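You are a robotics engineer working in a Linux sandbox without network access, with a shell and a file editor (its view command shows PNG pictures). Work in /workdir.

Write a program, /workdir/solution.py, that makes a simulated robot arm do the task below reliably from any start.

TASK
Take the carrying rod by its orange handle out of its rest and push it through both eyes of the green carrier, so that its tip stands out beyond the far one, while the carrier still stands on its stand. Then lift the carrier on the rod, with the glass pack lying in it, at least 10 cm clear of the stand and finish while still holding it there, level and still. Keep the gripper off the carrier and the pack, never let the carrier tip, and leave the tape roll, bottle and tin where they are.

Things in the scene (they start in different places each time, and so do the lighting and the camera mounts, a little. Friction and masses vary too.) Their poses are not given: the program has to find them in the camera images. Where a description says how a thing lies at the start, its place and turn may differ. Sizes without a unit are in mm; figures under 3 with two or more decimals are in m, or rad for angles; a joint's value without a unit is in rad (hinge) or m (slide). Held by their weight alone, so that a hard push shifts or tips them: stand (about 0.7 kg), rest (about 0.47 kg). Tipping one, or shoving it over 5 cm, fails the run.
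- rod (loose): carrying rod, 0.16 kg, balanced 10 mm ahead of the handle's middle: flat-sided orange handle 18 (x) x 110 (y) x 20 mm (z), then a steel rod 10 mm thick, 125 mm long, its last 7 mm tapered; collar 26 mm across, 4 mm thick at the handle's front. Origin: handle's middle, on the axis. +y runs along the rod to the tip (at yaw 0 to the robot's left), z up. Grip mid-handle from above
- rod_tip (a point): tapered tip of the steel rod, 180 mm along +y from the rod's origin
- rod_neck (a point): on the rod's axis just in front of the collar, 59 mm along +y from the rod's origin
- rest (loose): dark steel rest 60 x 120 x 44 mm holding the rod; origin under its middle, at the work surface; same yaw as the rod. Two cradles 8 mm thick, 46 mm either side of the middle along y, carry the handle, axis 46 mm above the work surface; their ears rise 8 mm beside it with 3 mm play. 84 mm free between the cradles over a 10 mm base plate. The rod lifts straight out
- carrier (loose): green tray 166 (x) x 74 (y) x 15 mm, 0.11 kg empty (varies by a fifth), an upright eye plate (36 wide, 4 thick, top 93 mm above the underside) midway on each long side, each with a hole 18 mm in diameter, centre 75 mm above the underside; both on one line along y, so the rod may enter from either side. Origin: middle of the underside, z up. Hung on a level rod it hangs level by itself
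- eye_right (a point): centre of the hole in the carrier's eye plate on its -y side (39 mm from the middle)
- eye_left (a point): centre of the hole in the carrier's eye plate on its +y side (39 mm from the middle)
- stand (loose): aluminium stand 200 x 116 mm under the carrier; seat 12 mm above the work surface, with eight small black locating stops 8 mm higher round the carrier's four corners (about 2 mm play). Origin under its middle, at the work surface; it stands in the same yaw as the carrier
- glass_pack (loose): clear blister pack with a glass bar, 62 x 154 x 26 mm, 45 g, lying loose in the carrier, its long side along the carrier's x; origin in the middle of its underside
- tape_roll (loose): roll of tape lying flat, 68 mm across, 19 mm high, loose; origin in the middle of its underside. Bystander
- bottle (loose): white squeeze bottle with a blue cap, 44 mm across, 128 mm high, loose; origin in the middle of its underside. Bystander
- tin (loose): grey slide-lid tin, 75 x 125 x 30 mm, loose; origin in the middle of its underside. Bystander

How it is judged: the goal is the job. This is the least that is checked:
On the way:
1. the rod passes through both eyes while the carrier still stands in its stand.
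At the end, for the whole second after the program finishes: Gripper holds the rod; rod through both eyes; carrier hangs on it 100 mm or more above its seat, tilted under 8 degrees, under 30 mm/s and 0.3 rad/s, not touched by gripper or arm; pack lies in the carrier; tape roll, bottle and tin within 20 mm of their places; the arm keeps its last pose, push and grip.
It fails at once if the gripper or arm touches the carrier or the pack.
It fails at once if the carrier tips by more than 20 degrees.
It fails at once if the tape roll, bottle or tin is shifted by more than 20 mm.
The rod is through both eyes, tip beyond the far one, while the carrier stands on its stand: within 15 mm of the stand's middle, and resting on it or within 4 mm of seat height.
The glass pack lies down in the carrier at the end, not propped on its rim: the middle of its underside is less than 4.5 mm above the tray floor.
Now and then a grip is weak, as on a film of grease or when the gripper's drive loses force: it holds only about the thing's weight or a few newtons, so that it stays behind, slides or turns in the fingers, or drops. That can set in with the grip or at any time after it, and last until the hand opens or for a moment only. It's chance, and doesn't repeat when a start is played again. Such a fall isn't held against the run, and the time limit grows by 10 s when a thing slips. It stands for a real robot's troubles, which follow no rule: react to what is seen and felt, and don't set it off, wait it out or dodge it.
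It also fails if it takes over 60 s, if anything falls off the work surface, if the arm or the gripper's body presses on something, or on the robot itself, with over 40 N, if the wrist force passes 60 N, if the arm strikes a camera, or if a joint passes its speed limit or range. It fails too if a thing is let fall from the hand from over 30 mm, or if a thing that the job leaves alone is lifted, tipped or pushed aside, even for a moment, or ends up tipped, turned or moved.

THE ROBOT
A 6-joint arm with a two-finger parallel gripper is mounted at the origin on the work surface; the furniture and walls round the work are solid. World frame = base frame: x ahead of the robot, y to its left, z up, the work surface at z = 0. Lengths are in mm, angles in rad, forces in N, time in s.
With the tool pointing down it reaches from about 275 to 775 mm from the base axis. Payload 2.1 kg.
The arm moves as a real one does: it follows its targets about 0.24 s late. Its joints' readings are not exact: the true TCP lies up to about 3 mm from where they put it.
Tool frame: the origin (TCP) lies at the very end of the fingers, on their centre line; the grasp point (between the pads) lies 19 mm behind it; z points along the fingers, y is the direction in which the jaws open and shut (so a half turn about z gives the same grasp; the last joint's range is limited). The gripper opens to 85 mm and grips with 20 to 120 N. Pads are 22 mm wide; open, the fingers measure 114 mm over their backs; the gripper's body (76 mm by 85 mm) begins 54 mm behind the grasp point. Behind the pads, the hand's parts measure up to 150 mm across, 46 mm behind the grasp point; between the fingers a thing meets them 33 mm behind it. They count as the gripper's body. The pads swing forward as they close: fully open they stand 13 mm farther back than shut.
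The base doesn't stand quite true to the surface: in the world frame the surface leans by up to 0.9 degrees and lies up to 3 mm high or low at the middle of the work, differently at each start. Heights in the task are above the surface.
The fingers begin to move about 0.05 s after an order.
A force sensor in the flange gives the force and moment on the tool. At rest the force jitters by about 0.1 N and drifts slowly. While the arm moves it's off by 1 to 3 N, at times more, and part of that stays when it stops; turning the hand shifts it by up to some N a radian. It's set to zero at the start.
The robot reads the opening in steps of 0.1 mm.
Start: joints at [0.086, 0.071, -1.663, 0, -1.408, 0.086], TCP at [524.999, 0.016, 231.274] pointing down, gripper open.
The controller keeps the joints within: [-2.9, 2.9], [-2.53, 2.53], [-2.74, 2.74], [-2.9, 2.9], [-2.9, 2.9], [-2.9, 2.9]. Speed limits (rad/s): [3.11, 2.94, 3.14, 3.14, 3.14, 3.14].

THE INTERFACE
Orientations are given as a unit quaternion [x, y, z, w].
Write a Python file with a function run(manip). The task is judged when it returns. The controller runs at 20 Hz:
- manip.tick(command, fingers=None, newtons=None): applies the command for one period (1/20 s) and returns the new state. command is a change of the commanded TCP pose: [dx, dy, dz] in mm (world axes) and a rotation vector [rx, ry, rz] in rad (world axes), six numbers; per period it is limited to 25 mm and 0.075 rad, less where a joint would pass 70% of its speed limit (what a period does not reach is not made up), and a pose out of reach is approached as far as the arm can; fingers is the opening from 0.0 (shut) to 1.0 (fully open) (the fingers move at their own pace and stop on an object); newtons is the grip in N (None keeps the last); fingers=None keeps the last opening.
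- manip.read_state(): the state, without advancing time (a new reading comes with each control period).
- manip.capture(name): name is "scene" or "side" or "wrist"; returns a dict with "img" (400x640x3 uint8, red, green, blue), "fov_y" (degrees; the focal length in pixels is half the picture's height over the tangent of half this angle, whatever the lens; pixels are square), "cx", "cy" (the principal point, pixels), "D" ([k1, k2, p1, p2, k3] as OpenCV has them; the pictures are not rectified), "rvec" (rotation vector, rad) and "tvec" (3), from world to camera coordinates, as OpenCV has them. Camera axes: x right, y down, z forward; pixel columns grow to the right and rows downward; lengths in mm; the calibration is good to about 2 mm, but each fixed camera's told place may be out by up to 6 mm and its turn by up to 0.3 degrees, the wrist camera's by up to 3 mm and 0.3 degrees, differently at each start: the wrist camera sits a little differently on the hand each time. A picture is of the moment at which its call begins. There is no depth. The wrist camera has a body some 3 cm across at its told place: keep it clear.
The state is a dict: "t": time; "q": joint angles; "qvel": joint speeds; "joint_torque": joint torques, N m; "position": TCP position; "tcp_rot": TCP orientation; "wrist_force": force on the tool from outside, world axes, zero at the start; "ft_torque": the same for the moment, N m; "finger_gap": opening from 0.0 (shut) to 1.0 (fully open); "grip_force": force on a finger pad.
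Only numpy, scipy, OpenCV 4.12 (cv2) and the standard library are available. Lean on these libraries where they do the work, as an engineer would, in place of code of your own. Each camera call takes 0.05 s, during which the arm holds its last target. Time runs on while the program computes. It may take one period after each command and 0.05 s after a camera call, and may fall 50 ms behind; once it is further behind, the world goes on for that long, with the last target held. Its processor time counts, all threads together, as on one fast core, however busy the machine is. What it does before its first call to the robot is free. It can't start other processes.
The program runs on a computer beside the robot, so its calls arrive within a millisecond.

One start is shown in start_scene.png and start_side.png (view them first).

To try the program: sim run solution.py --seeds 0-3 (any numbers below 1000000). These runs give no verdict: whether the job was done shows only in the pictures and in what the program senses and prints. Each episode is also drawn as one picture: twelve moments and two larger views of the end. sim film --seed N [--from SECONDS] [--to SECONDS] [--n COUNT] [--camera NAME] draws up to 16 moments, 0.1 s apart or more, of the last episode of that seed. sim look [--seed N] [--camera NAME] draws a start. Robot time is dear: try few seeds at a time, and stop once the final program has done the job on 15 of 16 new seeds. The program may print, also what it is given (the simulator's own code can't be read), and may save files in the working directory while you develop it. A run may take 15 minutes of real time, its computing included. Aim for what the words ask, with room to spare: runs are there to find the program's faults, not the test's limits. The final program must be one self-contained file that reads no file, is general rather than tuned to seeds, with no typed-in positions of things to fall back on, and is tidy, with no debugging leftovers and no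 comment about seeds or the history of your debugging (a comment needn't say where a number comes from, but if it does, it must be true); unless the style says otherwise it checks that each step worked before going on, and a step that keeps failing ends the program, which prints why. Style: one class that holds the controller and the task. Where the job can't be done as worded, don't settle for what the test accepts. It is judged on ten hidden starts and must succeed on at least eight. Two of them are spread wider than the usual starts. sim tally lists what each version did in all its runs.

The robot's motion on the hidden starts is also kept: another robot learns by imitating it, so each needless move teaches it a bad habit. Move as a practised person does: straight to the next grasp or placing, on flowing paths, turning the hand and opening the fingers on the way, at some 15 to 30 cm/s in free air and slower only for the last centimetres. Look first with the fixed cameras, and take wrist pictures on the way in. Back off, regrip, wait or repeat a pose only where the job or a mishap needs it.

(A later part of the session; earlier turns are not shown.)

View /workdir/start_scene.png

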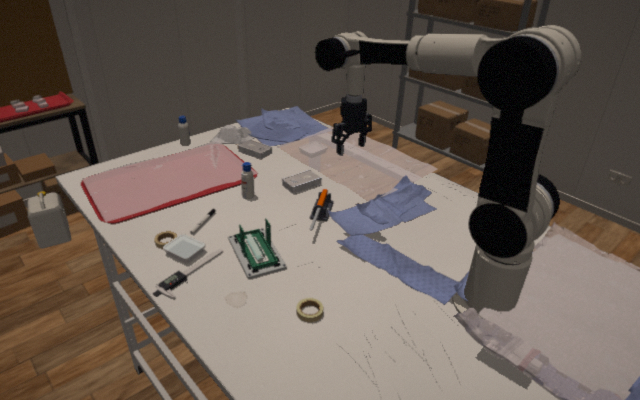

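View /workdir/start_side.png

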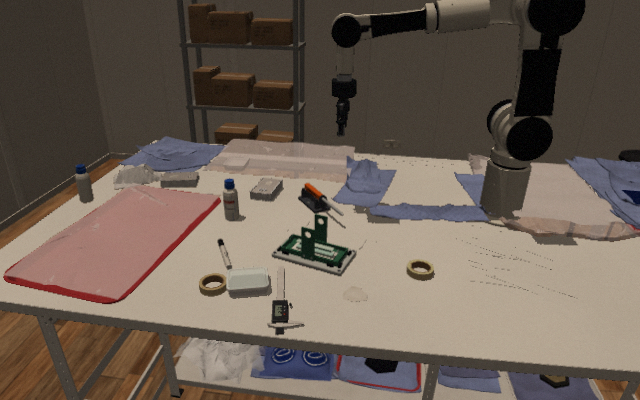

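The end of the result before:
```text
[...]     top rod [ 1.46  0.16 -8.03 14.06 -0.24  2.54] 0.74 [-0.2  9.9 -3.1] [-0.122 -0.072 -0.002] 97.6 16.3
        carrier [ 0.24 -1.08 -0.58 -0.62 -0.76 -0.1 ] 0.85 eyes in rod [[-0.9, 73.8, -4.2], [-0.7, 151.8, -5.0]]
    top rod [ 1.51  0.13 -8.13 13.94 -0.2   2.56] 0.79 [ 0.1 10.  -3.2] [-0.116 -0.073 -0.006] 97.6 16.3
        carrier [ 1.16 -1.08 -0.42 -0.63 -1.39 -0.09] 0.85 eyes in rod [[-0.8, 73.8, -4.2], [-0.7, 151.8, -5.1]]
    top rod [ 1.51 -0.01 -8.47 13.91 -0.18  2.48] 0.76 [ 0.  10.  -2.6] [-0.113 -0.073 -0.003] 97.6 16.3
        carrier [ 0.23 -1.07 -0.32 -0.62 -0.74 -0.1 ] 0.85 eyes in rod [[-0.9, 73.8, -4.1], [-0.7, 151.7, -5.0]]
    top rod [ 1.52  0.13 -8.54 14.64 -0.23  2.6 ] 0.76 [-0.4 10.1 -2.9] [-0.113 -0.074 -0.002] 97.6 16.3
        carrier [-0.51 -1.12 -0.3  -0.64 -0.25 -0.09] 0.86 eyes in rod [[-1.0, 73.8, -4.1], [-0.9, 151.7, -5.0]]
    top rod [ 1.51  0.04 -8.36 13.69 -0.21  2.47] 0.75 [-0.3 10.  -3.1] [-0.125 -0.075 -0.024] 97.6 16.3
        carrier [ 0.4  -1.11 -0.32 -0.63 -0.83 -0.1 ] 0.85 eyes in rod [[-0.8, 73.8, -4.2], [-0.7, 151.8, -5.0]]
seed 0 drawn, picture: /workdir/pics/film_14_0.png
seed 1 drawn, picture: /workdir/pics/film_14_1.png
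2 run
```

```bash
cd /workdir; cat > dev/show.py <<'E'
import pickle,sys,cv2,numpy as np
L=pickle.load(open(f'data/run{sys.argv[1]}.pkl','rb'))
t=0;I=[]
for l in L:
    if l[0]!='cap': t=l[-1]['t']
    elif l[1]=='wrist' or len(sys.argv)>4:
        im=l[2]['img'][...,::-1].copy(); cv2.putText(im,f'{len(I)} t={t:.2f}',(5,20),0,.6,(0,0,255),2); I.append(im)
I=I[int(sys.argv[2]):int(sys.argv[3])]
while len(I)%3: I.append(I[0]*0)
cv2.imwrite('pics/z.png',np.vstack([np.hstack(I[i:i+3]) for i in range(0,len(I),3)]))
E
python3 dev/show.py 0 0 18
```

View /workdir/pics/z.png

View /workdir/pics/film_14_0.png

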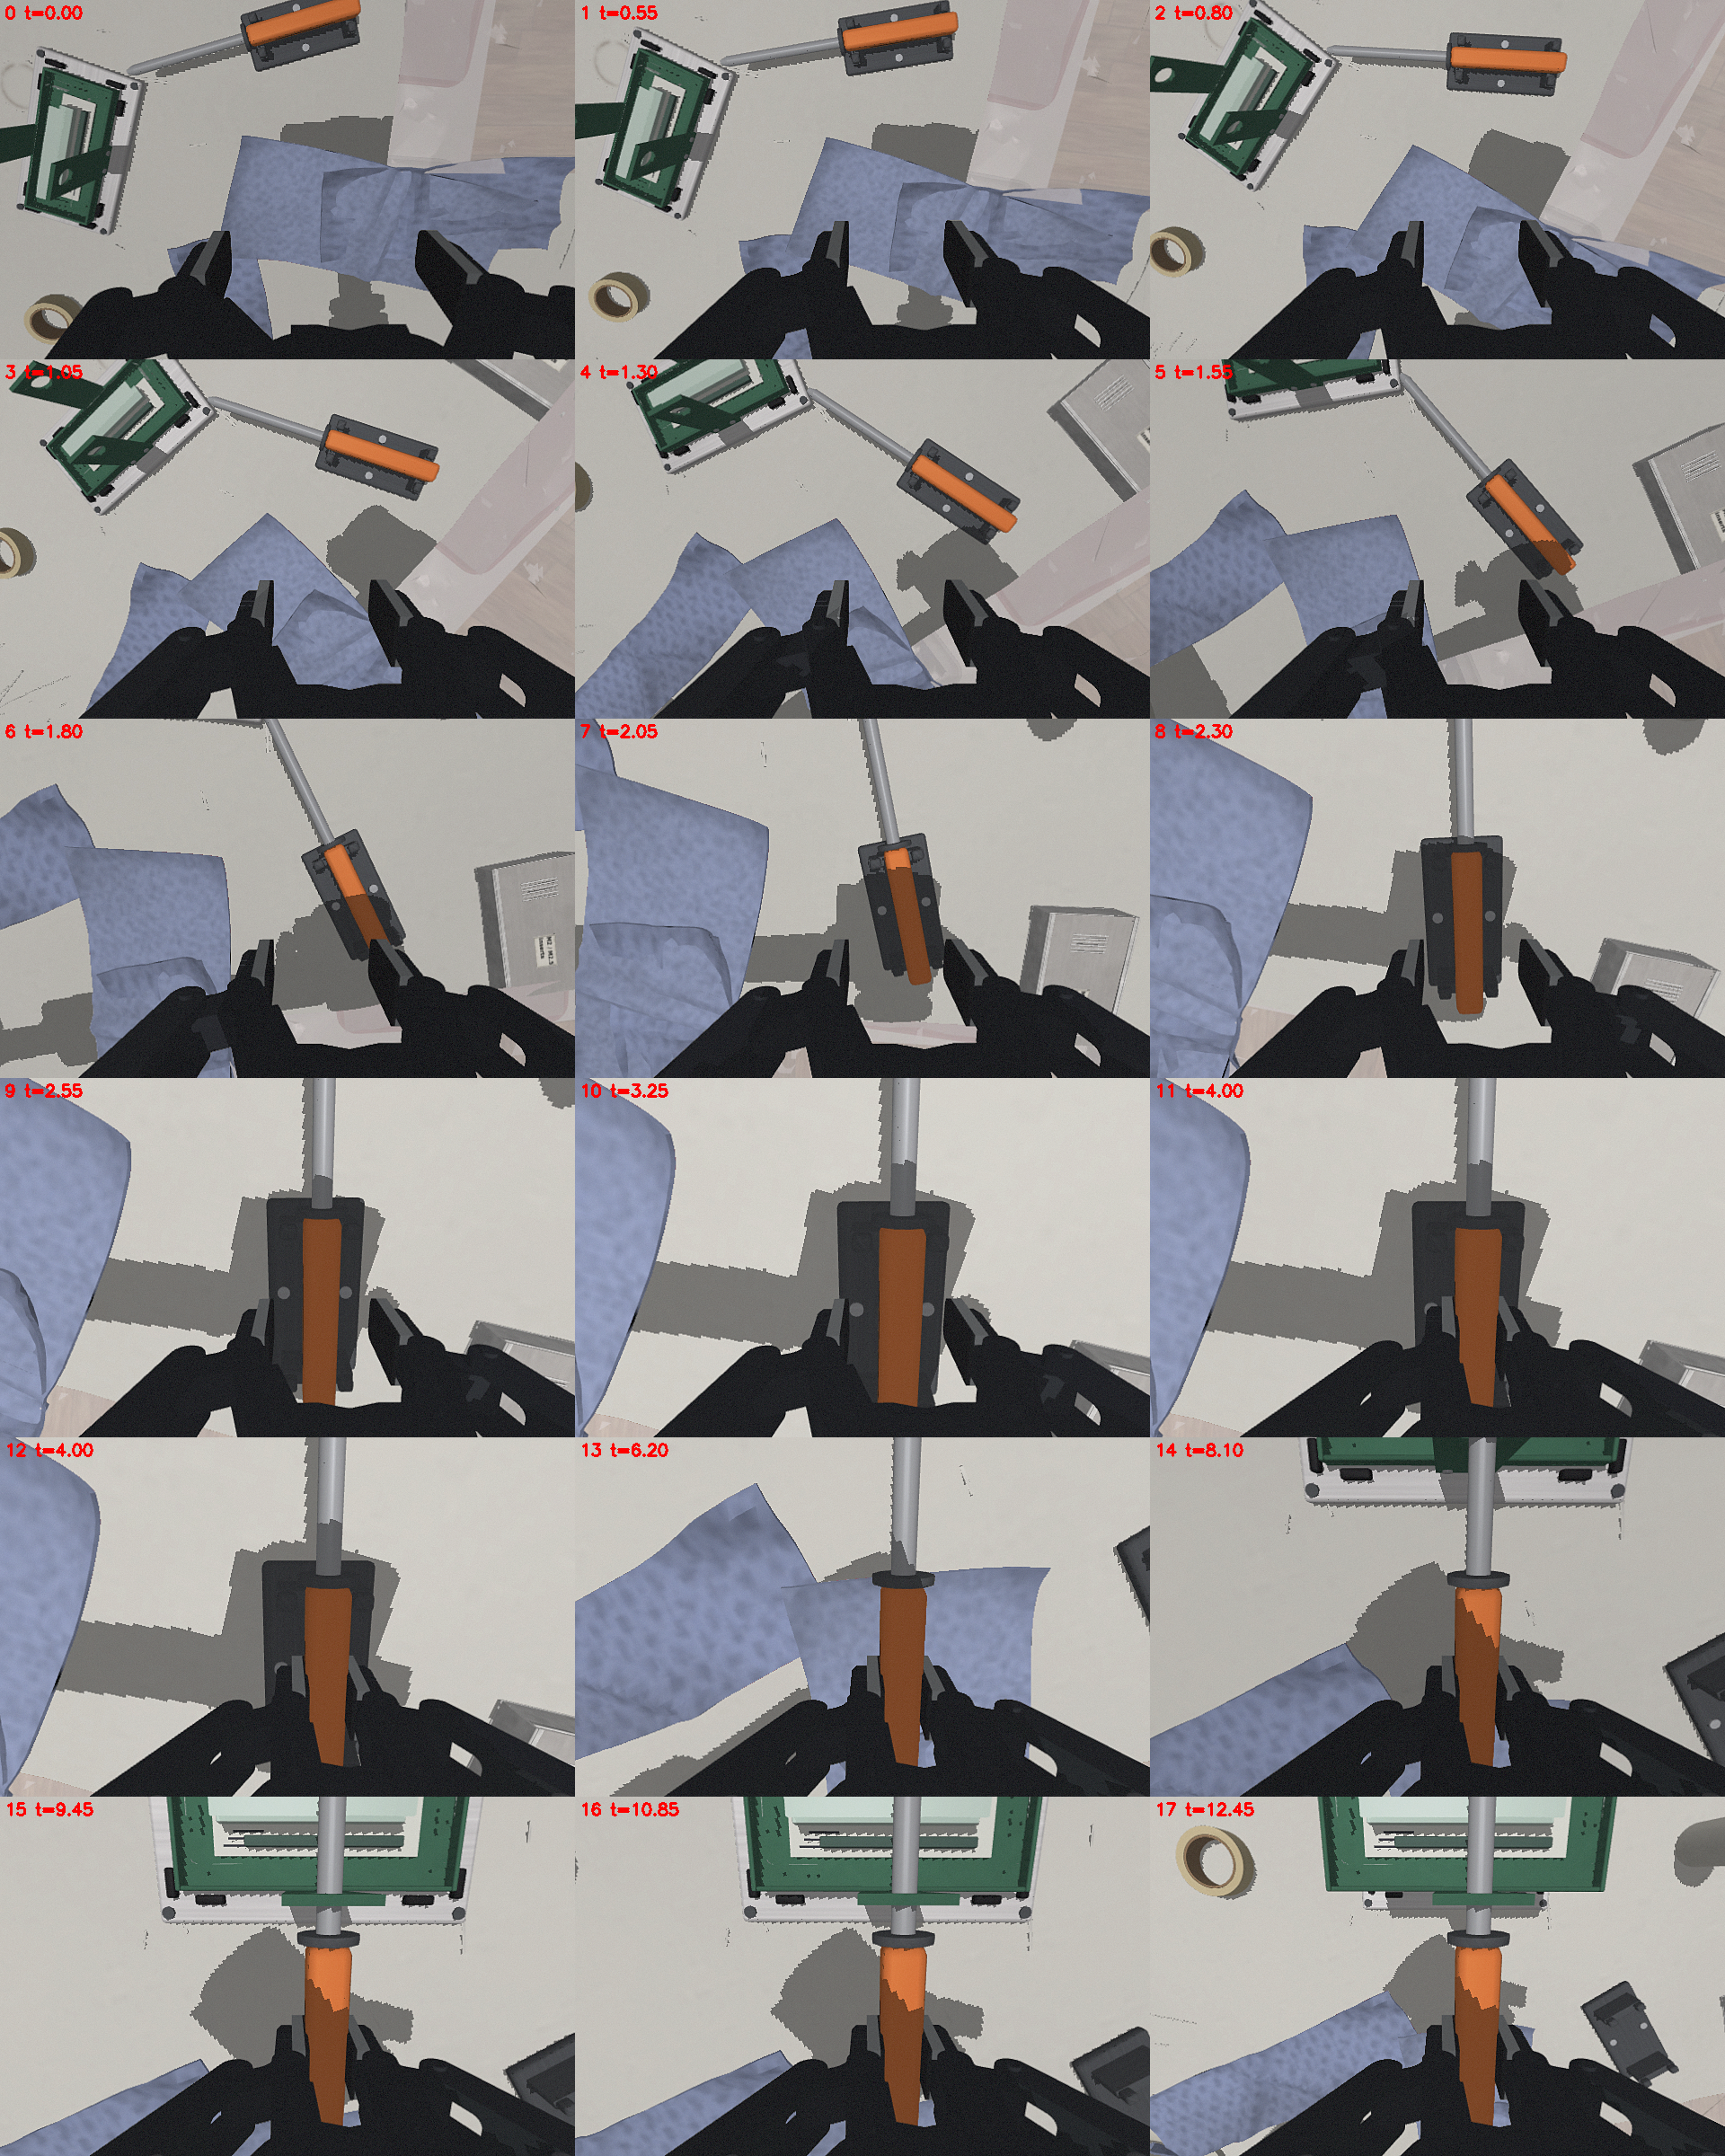

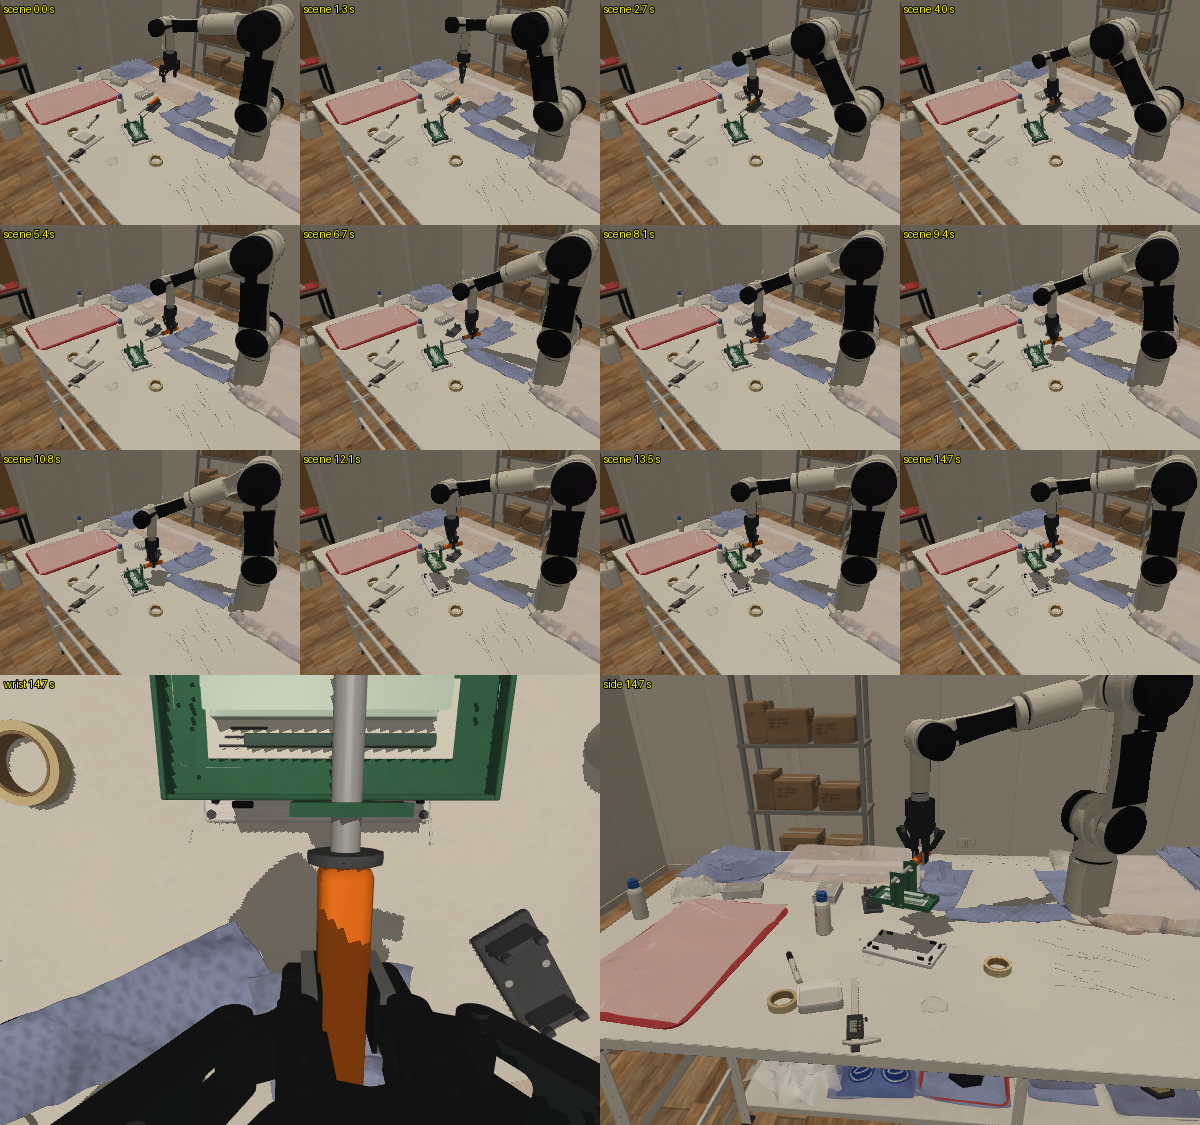

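```bash
cd /workdir; cat > dev/trk.py <<'E'
import pickle,sys,numpy as np
from scipy.spatial.transform import Rotation as R
np.set_printoptions(suppress=True,linewidth=200)
L=pickle.load(open(f'data/run{sys.argv[1]}.pkl','rb'))
a,b,k=float(sys.argv[2]),float(sys.argv[3]),int(sys.argv[4])
p=L[0][1]['position'].copy(); r=R.from_quat(L[0][1]['tcp_rot']);n=0
for l in L:
    if l[0]=='tick':
        p+=l[1][:3]; r=R.from_rotvec(l[1][3:])*r; s=l[3]; n+=1
        if a<=s['t']<=b and n%k==0: print('%.2f'%s['t'],p.round(1),(s['position']-p).round(1),np.degrees((R.from_quat(s['tcp_rot'])*r.inv()).as_rotvec()).round(2),s['wrist_force'].round(1),s['ft_torque'].round(2),'%.0f %.1f'%(s['grip_force'],85*s['finger_gap']))
E
python3 dev/trk.py 0 0 13 2
```

```text
0.25 [527.7   0.2 230.4] [-2.9 -0.2  0.4] [-0.7   0.13 -2.06] [-0.1 -0.1 -0. ] [-0.01 -0.01 -0.01] 0 79.4
0.35 [532.8   0.5 229.5] [-7.4 -0.1  1.5] [-1.68  0.32 -5.02] [-0.5  0.6  0.3] [-0.02  0.03  0.01] 0 66.0
0.45 [540.5   0.9 227.7] [-12.4  -0.2   3.1] [-2.82  0.5  -8.76] [-0.7  0.1  0.4] [-0.01  0.04  0.01] 0 51.3
0.55 [550.2   1.5 225. ] [-17.5  -0.3   5.1] [ -3.83   0.73 -12.49] [-1.7  0.5 -0.4] [-0.02  0.08  0.02] 0 46.8
0.70 [560.    2.1 221.4] [-17.2  -0.9   6. ] [ -3.62   0.78 -12.76] [-3.2  0.1  0.5] [-0.04  0.1   0.03] 0 46.8
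0.80 [569.8   2.7 217. ] [-20.1  -0.9   8.4] [ -3.86   0.91 -14.89] [-3.9  0.5  0.6] [-0.05  0.13  0.05] 0 46.8
0.95 [579.5   3.4 211.6] [-17.9  -1.3   9.3] [ -3.08   0.9  -13.76] [-4.9 -0.9  0.8] [-0.09  0.16  0.06] 0 46.8
1.05 [589.2   4.  205. ] [-20.3  -1.4  12.4] [ -2.84   1.07 -15.54] [-5.7 -0.4  1.4] [-0.1   0.18  0.08] 0 46.8
1.20 [598.9   4.8 197. ] [-17.7  -1.6  13.5] [ -1.77   1.12 -14.12] [-5.9 -0.4  1.1] [-0.14  0.19  0.1 ] 0 46.8
1.30 [608.2   5.5 187.5] [-19.7  -1.8  17.8] [ -0.97   1.48 -15.82] [-8.6 -1.8  1.6] [-0.16  0.23  0.13] 0 46.8
1.45 [617.5   6.3 176.3] [-16.9  -2.   18.9] [  0.41   1.73 -14.24] [-8.6 -3.5  1.5] [-0.21  0.25  0.13] 0 46.8
1.55 [626.    7.  163.2] [-18.7  -2.4  24.5] [  1.87   2.51 -15.71] [-9.5 -3.   1.8] [-0.21  0.27  0.15] 0 46.8
1.70 [634.8   7.8 149.3] [-16.4  -2.1  24. ] [  2.56   2.66 -13.95] [-10.1  -4.6   1.1] [-0.25  0.3   0.16] 0 46.8
1.80 [643.3   8.6 133.7] [-18.1  -2.4  29.9] [  3.23   3.13 -15.47] [-10.8  -5.3   1. ] [-0.27  0.31  0.16] 0 46.8
1.95 [651.7   9.5 114.1] [-15.4  -2.   32.5] [  3.07   2.86 -13.86] [-9.7 -6.4  0.4] [-0.26  0.32  0.13] 0 46.8
2.05 [656.4   9.9  89.1] [-13.   -1.9  45.3] [  2.77   2.44 -12.18] [-9.9 -7.7  1. ] [-0.33  0.34  0.14] 0 46.8
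2.20 [656.8   9.8  66.8] [-5.1 -0.3 42. ] [ 1.24  0.9  -4.9 ] [-12.1  -8.7   0.1] [-0.31  0.37  0.11] 0 46.8
2.30 [656.8   9.8  49.6] [-1.9  0.  42.5] [ 0.67  0.39 -2.4 ] [-11.   -8.2   0.7] [-0.31  0.36  0.11] 0 46.8
2.45 [657.1   9.5  40.3] [-0.7  0.1 26.3] [ 0.34  0.13 -0.75] [-11.1  -8.8  -0.6] [-0.34  0.37  0.1 ] 0 46.8
2.55 [657.1   9.5  33.4] [-0.2 -0.1 21.3] [ 0.19  0.08 -0.36] [-10.9  -9.6  -0.3] [-0.33  0.37  0.1 ] 0 46.8
2.70 [657.2   9.5  28.3] [ 0.1 -0.1 13.7] [ 0.05  0.05 -0.12] [-11.1  -9.2  -0.7] [-0.33  0.36  0.1 ] 0 46.8
2.80 [657.2   9.5  28.3] [ 0.3 -0.   7.9] [ 0.04  0.01 -0.06] [-10.5  -9.6  -0.5] [-0.34  0.37  0.09] 0 46.8
2.90 [657.2   9.5  28.3] [ 0.2 -0.1  4. ] [ 0.04  0.02 -0.03] [-10.5  -9.8  -0.1] [-0.33  0.37  0.11] 0 46.8
3.00 [657.2   9.5  28.3] [ 0.3 -0.1  2.2] [ 0.04  0.   -0.01] [-10.8  -9.9  -0. ] [-0.33  0.35  0.1 ] 0 46.8
3.10 [657.2   9.5  28.3] [ 0.4 -0.1  1.4] [ 0.04 -0.02 -0.01] [-10.4  -9.2  -0.1] [-0.33  0.35  0.1 ] 0 46.8
3.20 [657.2   9.5  28.3] [ 0.4 -0.   1.1] [ 0.04 -0.02 -0.01] [-10.7  -9.8  -0.1] [-0.33  0.36  0.1 ] 0 46.8
3.35 [657.3   9.5  28.4] [0.2 0.  0.6] [-0.    0.02 -0.01] [-10.7  -9.7   0.3] [-0.34  0.36  0.1 ] 0 46.8
3.45 [657.3   9.5  28.4] [ 0.2 -0.   0.4] [-0.    0.02 -0.  ] [-10.8  -9.6  -0.1] [-0.33  0.36  0.1 ] 0 33.5
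3.55 [657.3   9.5  28.4] [0.1 0.  0.3] [-0.    0.03  0.02] [-10.8  -9.7   0.1] [-0.33  0.36  0.1 ] 0 18.5
3.65 [657.3   9.5  28.4] [ 0.3 -0.   0.6] [-0.   -0.    0.02] [-12.6  -9.4   9.9] [-0.3   0.66  0.08] 98 16.3
3.75 [657.3   9.5  28.4] [ 0.3 -0.1  0.6] [-0.   -0.    0.03] [-12.4  -9.5   9.6] [-0.3   0.67  0.05] 98 16.3
3.85 [657.3   9.5  28.4] [ 0.3 -0.   0.6] [-0.   -0.    0.03] [-12.7  -9.5   9.9] [-0.3   0.67  0.06] 98 16.3
3.95 [657.3   9.5  28.4] [ 0.3 -0.   0.6] [-0.01 -0.    0.03] [-12.5  -9.5   9.9] [-0.3   0.67  0.06] 98 16.3
4.20 [657.2   9.5  30. ] [ 0.4 -0.  -0.9] [-0.   -0.01  0.04] [-12.6  -9.4  10. ] [-0.31  0.67  0.06] 98 16.3
4.30 [655.8   9.6  36.9] [ 1.8 -0.1 -7.8] [-0.   -0.01  0.27] [-11.6  -9.9   2.5] [-0.38  0.5   0.07] 97 16.3
4.40 [651.3   9.9  44.4] [  5.3  -0.5 -14.1] [0.01 0.09 0.93] [-11.4  -9.5  -2.2] [-0.36  0.36  0.1 ] 98 16.3
4.50 [639.5  10.6  53.5] [ 15.   -1.2 -18.3] [0.04 0.09 2.44] [-10.4  -9.6  -2.2] [-0.36  0.34  0.11] 98 16.3
4.60 [620.3  11.8  61. ] [ 29.2  -2.1 -18.3] [ 0.08 -0.01  4.58] [-9.9 -9.1 -1.9] [-0.34  0.31  0.09] 98 16.3
4.70 [599.3  13.   65.4] [ 39.5  -2.6 -14.6] [ 0.12 -0.07  6.17] [-10.4  -9.7  -1.3] [-0.32  0.31  0.1 ] 98 16.3
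4.80 [578.   14.3  67.9] [45.  -2.8 -9.7] [ 0.14 -0.07  7.09] [-10.7  -9.   -2. ] [-0.32  0.34  0.1 ] 98 16.3
4.90 [556.6  15.6  69.3] [48.  -2.7 -5.4] [ 0.16 -0.12  7.57] [-10.2  -8.7  -1.3] [-0.3   0.34  0.1 ] 98 16.2
5.00 [535.2  17.1  69.9] [49.4 -2.8 -2.4] [ 0.18 -0.14  7.81] [-10.1  -8.2  -1.5] [-0.29  0.35  0.11] 98 16.3
5.10 [513.8  19.1  70.5] [49.9 -3.5 -0.8] [ 0.19 -0.15  7.94] [-11.6  -7.1  -2.5] [-0.28  0.36  0.1 ] 98 16.2
5.20 [492.6  22.2  71.2] [49.9 -4.9 -0.1] [ 0.21 -0.14  8.03] [-10.4  -7.6  -2.6] [-0.25  0.34  0.09] 98 16.2
5.30 [471.7  27.1  71.8] [49.4 -7.7  0.1] [ 0.21 -0.14  8.12] [-9.6 -6.5 -2.2] [-0.23  0.33  0.09] 98 16.2
5.40 [455.7  34.6  72.4] [ 44.2 -12.    0.4] [ 0.2  -0.13  7.54] [-11.   -5.3  -2.9] [-0.25  0.35  0.1 ] 98 16.2
5.50 [450.1  43.7  72.7] [ 30.2 -16.2   0.9] [ 0.18 -0.12  5.64] [-11.3  -5.9  -1.7] [-0.21  0.38  0.1 ] 98 16.2
5.60 [450.8  48.1  72.8] [ 14.9 -13.8   1.7] [ 0.16 -0.14  3.18] [-10.9  -4.6  -1.1] [-0.17  0.4   0.09] 98 16.2
5.70 [450.8  48.1  72.8] [ 7.1 -7.1  2.1] [ 0.15 -0.17  1.63] [-10.2  -4.5  -1.4] [-0.16  0.36  0.1 ] 98 16.2
5.80 [450.8  48.1  72.8] [ 3.3 -3.   1.6] [ 0.12 -0.12  0.8 ] [-9.9 -4.1 -1.7] [-0.16  0.34  0.09] 98 16.2
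5.90 [450.8  48.1  72.8] [ 1.6 -1.4  0.8] [ 0.08 -0.03  0.36] [-9.7 -4.8 -1.3] [-0.16  0.33  0.09] 98 16.2
6.00 [450.8  48.1  72.8] [ 0.7 -0.9  0.2] [0.05 0.03 0.13] [-9.2 -4.2 -1.4] [-0.16  0.32  0.09] 98 16.2
6.10 [450.8  48.1  72.8] [ 0.4 -0.6  0.1] [0.04 0.03 0.03] [-9.5 -3.9 -1.5] [-0.15  0.32  0.09] 98 16.2
6.20 [450.8  48.1  72.8] [ 0.3 -0.3  0.2] [ 0.04  0.01 -0.01] [-9.4 -4.2 -1.6] [-0.16  0.32  0.09] 98 16.2
6.45 [452.3  52.3  72.8] [-1.3 -4.3  0.3] [ 0.04 -0.01 -0.02] [-9.5 -4.2 -1.8] [-0.18  0.31  0.11] 98 16.2
6.55 [455.5  61.4  72.9] [ -4.5 -12.3   0.2] [ 0.04 -0.01 -0.05] [-10.2  -5.   -1.8] [-0.19  0.35  0.1 ] 98 16.2
6.65 [458.8  70.8  73. ] [ -6.  -17.4   0.5] [ 0.04 -0.06 -0.06] [-9.5 -4.9 -1.8] [-0.19  0.35  0.09] 98 16.2
6.75 [462.1  80.2  73. ] [ -6.6 -19.8   0.5] [ 0.04 -0.07 -0.03] [-9.8 -4.6 -1.2] [-0.18  0.35  0.09] 98 16.2
6.85 [465.5  89.5  73.1] [ -6.9 -20.7   0.3] [ 0.04 -0.06  0.02] [-9.2 -4.5 -1.2] [-0.17  0.33  0.1 ] 98 16.2
6.95 [468.8  98.9  73.2] [ -7.1 -21.2   0.1] [ 0.02 -0.04  0.04] [-10.2  -4.6  -1.1] [-0.18  0.36  0.09] 98 16.2
7.05 [472.1 108.3  73.3] [ -7.2 -21.5   0.1] [ 0.02 -0.03  0.04] [-9.9 -4.9 -1.1] [-0.17  0.33  0.09] 98 16.2
7.15 [475.4 117.7  73.4] [ -7.3 -21.7   0.2] [ 0.01 -0.02  0.03] [-9.7 -4.3 -0.9] [-0.19  0.33  0.1 ] 98 16.2
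7.25 [478.7 126.8  73.4] [ -7.1 -21.6   0.2] [ 0.01 -0.03  0.03] [-10.   -4.5  -2.4] [-0.18  0.31  0.1 ] 98 16.2
7.35 [480.2 131.   73.5] [ -5.4 -16.6   0.3] [ 0.02 -0.02  0.02] [-9.2 -4.3 -1. ] [-0.18  0.32  0.1 ] 98 16.2
7.45 [480.2 131.   73.5] [-2.8 -8.7  0.1] [ 0.03 -0.    0.05] [-9.5 -3.9 -1.7] [-0.16  0.29  0.09] 98 16.2
7.55 [480.2 131.   73.5] [-1.3 -4.   0. ] [0.02 0.01 0.05] [-9.4 -3.8 -1.5] [-0.14  0.3   0.08] 98 16.2
7.65 [480.2 131.   73.5] [-0.6 -2.   0.2] [0.03 0.   0.02] [-9.7 -4.3 -1.7] [-0.15  0.31  0.08] 98 16.2
7.75 [480.2 131.   73.5] [-0.1 -1.1  0.5] [ 0.04 -0.03 -0.02] [-9.7 -4.1 -1.9] [-0.16  0.31  0.1 ] 98 16.2
7.85 [480.2 131.   73.5] [ 0.1 -0.6  0.5] [ 0.05 -0.03 -0.03] [-9.5 -4.3 -1.7] [-0.16  0.32  0.1 ] 98 16.2
7.95 [480.2 131.   73.5] [ 0.2 -0.4  0.5] [ 0.04 -0.03 -0.02] [-9.4 -4.1 -1.7] [-0.17  0.32  0.09] 98 16.2
8.05 [480.2 131.   73.5] [ 0.2 -0.2  0.4] [ 0.04 -0.02 -0.02] [-9.4 -4.  -1.8] [-0.16  0.33  0.09] 98 16.2
8.20 [480.5 132.   73.5] [-0.2 -1.1  0.4] [ 0.04 -0.02 -0.01] [-9.4 -4.3 -1.6] [-0.18  0.32  0.1 ] 98 16.2
8.30 [482.7 138.1  73.5] [-2.2 -6.9  0.4] [ 0.04 -0.02 -0.02] [-9.4 -4.5 -1.6] [-0.19  0.34  0.1 ] 98 16.2
8.40 [485.8 146.8  73.6] [ -4.4 -13.4   0.5] [ 0.05 -0.03 -0.05] [-10.1  -4.9  -1.3] [-0.19  0.34  0.09] 98 16.2
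8.50 [488.8 155.4  73.7] [ -5.6 -17.    0.5] [ 0.05 -0.04 -0.04] [-9.6 -4.4 -1.6] [-0.19  0.34  0.1 ] 98 16.2
8.60 [491.7 163.5  73.7] [ -6.  -18.    0.3] [ 0.04 -0.03 -0.01] [-9.6 -5.1 -1.9] [-0.19  0.33  0.1 ] 98 16.2
8.70 [492.9 166.8  73.8] [ -4.6 -13.6   0.2] [0.04 0.   0.02] [-9.8 -4.7 -1.3] [-0.15  0.33  0.08] 98 16.2
8.80 [492.9 166.8  73.8] [-2.4 -6.9 -0. ] [0.03 0.01 0.06] [-9.4 -4.  -1.8] [-0.14  0.32  0.11] 98 16.2
8.90 [492.9 166.8  73.8] [-1.2 -3.2 -0. ] [0.03 0.02 0.06] [-9.9 -4.4 -1.8] [-0.15  0.33  0.08] 98 16.2
9.00 [492.9 166.8  73.8] [-0.5 -1.5  0.2] [0.03 0.01 0.02] [-10.   -4.7  -1.3] [-0.17  0.33  0.08] 98 16.2
9.10 [492.9 166.8  73.8] [-0.1 -0.8  0.5] [ 0.05 -0.02 -0.01] [-10.2  -4.5  -1.6] [-0.18  0.34  0.09] 98 16.2
9.20 [492.9 166.8  73.8] [ 0.1 -0.5  0.5] [ 0.05 -0.03 -0.02] [-10.   -4.7  -1.6] [-0.19  0.34  0.1 ] 98 16.2
9.30 [492.9 166.8  73.8] [ 0.2 -0.3  0.5] [ 0.05 -0.02 -0.02] [-10.   -4.7  -1.4] [-0.17  0.34  0.09] 98 16.2
9.40 [492.9 166.8  73.8] [ 0.2 -0.2  0.5] [ 0.05 -0.02 -0.02] [-9.8 -4.7 -1.5] [-0.17  0.33  0.1 ] 98 16.2
9.65 [492.9 166.8  74.3] [ 0.2  0.  -0.1] [ 0.04 -0.02 -0.  ] [-10.   -4.9  -1.4] [-0.17  0.34  0.1 ] 98 16.2
9.75 [492.9 166.8  75.5] [ 0.1 -0.  -1.3] [ 0.04 -0.   -0.01] [-10.1  -4.9  -1.5] [-0.18  0.33  0.09] 98 16.2
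9.85 [492.9 166.8  76.6] [-0.  -0.1 -2.2] [ 0.02  0.04 -0.01] [-9.6 -4.6 -1.2] [-0.18  0.32  0.1 ] 98 16.2
9.95 [492.9 166.8  77.8] [-0.1 -0.1 -2.7] [ 0.01  0.06 -0.01] [-9.9 -4.7 -1.3] [-0.19  0.33  0.08] 98 16.2
10.05 [492.9 166.8  78.9] [-0.  -0.1 -2.6] [ 0.02  0.03 -0.  ] [-10.1  -4.1  -2.6] [-0.18  0.34  0.1 ] 98 16.2
10.15 [492.9 166.8  80.1] [-0.1 -0.1 -2.6] [0.02 0.03 0.  ] [-9.6 -4.  -3. ] [-0.31  0.37  0.09] 98 16.2
10.25 [492.9 166.8  81.2] [ 0.  -0.  -2.5] [ 0.04  0.02 -0.01] [-10.   -4.3  -2.9] [-0.3   0.38  0.1 ] 98 16.2
10.35 [492.9 166.8  82.4] [ 0.1  0.  -2.4] [ 0.04  0.   -0.  ] [-9.7 -4.6 -3.1] [-0.31  0.37  0.1 ] 98 16.2
10.45 [492.9 166.8  83.5] [ 0.1  0.  -2.4] [ 0.05 -0.   -0.01] [-9.8 -4.  -3.3] [-0.31  0.37  0.07] 98 16.2
10.55 [492.9 166.8  84.7] [ 0.1  0.  -2.3] [ 0.05 -0.01 -0.01] [-9.7 -4.1 -3. ] [-0.31  0.38  0.08] 98 16.2
10.65 [492.9 166.8  85.8] [ 0.1  0.1 -2.3] [ 0.05 -0.01 -0.01] [-9.4 -4.3 -2.8] [-0.31  0.38  0.1 ] 98 16.2
10.75 [492.9 166.8  85.8] [ 0.1  0.1 -1.2] [ 0.05 -0.   -0.01] [-10.   -4.3  -2.8] [-0.3   0.38  0.11] 98 16.2
10.85 [492.9 166.8  85.8] [ 0.2  0.1 -0.3] [ 0.05 -0.02 -0.  ] [-9.9 -4.2 -2.9] [-0.29  0.37  0.08] 98 16.2
11.00 [492.9 166.8  90.3] [ 0.1  0.  -4.3] [ 0.05 -0.01 -0.01] [-9.4 -4.  -3.4] [-0.3   0.39  0.11] 98 16.2
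11.10 [492.9 166.8 101.2] [ -0.1  -0.  -14.1] [ 0.03  0.04 -0.01] [-9.8 -4.8 -3.8] [-0.32  0.38  0.09] 98 16.2
11.20 [492.9 166.8 115.7] [ -0.3  -0.1 -23.8] [ 0.02  0.09 -0.01] [-10.2  -3.8  -4.3] [-0.31  0.39  0.12] 98 16.2
11.30 [492.9 166.8 130.2] [ -0.    0.  -28.8] [ 0.03  0.05 -0.01] [-10.2  -4.6  -3.1] [-0.29  0.38  0.1 ] 98 16.2
11.40 [492.9 166.8 144.6] [  0.4   0.2 -30.9] [ 0.05 -0.03 -0.  ] [-9.6 -4.6 -3.5] [-0.29  0.38  0.11] 98 16.2
11.50 [492.9 166.8 159.1] [  0.6   0.3 -31.8] [ 0.07 -0.06 -0.  ] [-9.8 -4.3 -4.4] [-0.3   0.38  0.1 ] 98 16.2
11.60 [492.9 166.8 173.6] [  0.7   0.2 -32.4] [ 0.06 -0.06 -0.  ] [-10.2  -4.3  -2.9] [-0.3   0.38  0.11] 98 16.2
11.70 [492.9 166.8 188.1] [  0.6   0.2 -32.8] [ 0.05 -0.05 -0.  ] [-9.9 -4.7 -3. ] [-0.31  0.37  0.08] 98 16.2
11.80 [492.9 166.8 201.6] [  0.6   0.2 -32. ] [ 0.05 -0.04 -0.  ] [-9.6 -4.1 -2.9] [-0.31  0.37  0.09] 98 16.2
11.90 [492.9 166.8 209.3] [  0.7   0.2 -25.5] [ 0.06 -0.04 -0.01] [-9.  -4.6 -3.1] [-0.3   0.36  0.11] 98 16.2
12.00 [492.9 166.8 210.8] [  0.8   0.2 -14.8] [ 0.07 -0.08 -0.01] [-9.5 -4.7 -3. ] [-0.29  0.37  0.11] 98 16.2
12.10 [492.9 166.8 210.8] [ 0.7  0.2 -6.9] [ 0.07 -0.09 -0.  ] [-9.7 -4.3 -2.8] [-0.29  0.37  0.1 ] 98 16.2
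12.20 [492.9 166.8 210.8] [ 0.4  0.1 -3.2] [ 0.05 -0.03 -0.  ] [-9.6 -4.3 -2.7] [-0.3   0.38  0.09] 98 16.2
12.30 [492.9 166.8 210.8] [ 0.1 -0.  -1.6] [ 0.03  0.01 -0.  ] [-10.1  -3.8  -3.2] [-0.3  0.4  0.1] 98 16.2
12.40 [492.9 166.8 210.8] [ 0.1 -0.  -0.8] [ 0.03  0.03 -0.  ] [-10.2  -3.9  -2.9] [-0.3   0.38  0.1 ] 98 16.2
12.55 [492.9 166.8 210.8] [ 0.1 -0.  -0.1] [ 0.03  0.02 -0.01] [-9.7 -4.1 -2.8] [-0.29  0.37  0.08] 98 16.2
12.70 [492.9 166.8 210.8] [ 0.1 -0.   0.1] [0.03 0.   0.  ] [-9.5 -3.9 -3.2] [-0.29  0.38  0.1 ] 98 16.2
12.85 [492.9 166.8 210.8] [0.1 0.  0.3] [ 0.04 -0.   -0.01] [-9.7 -4.  -3. ] [-0.29  0.37  0.09] 98 16.2
13.00 [492.9 166.8 210.8] [ 0.1 -0.   0.3] [ 0.04 -0.01 -0.  ] [-9.5 -4.1 -3.1] [-0.28  0.36  0.1 ] 98 16.2
```

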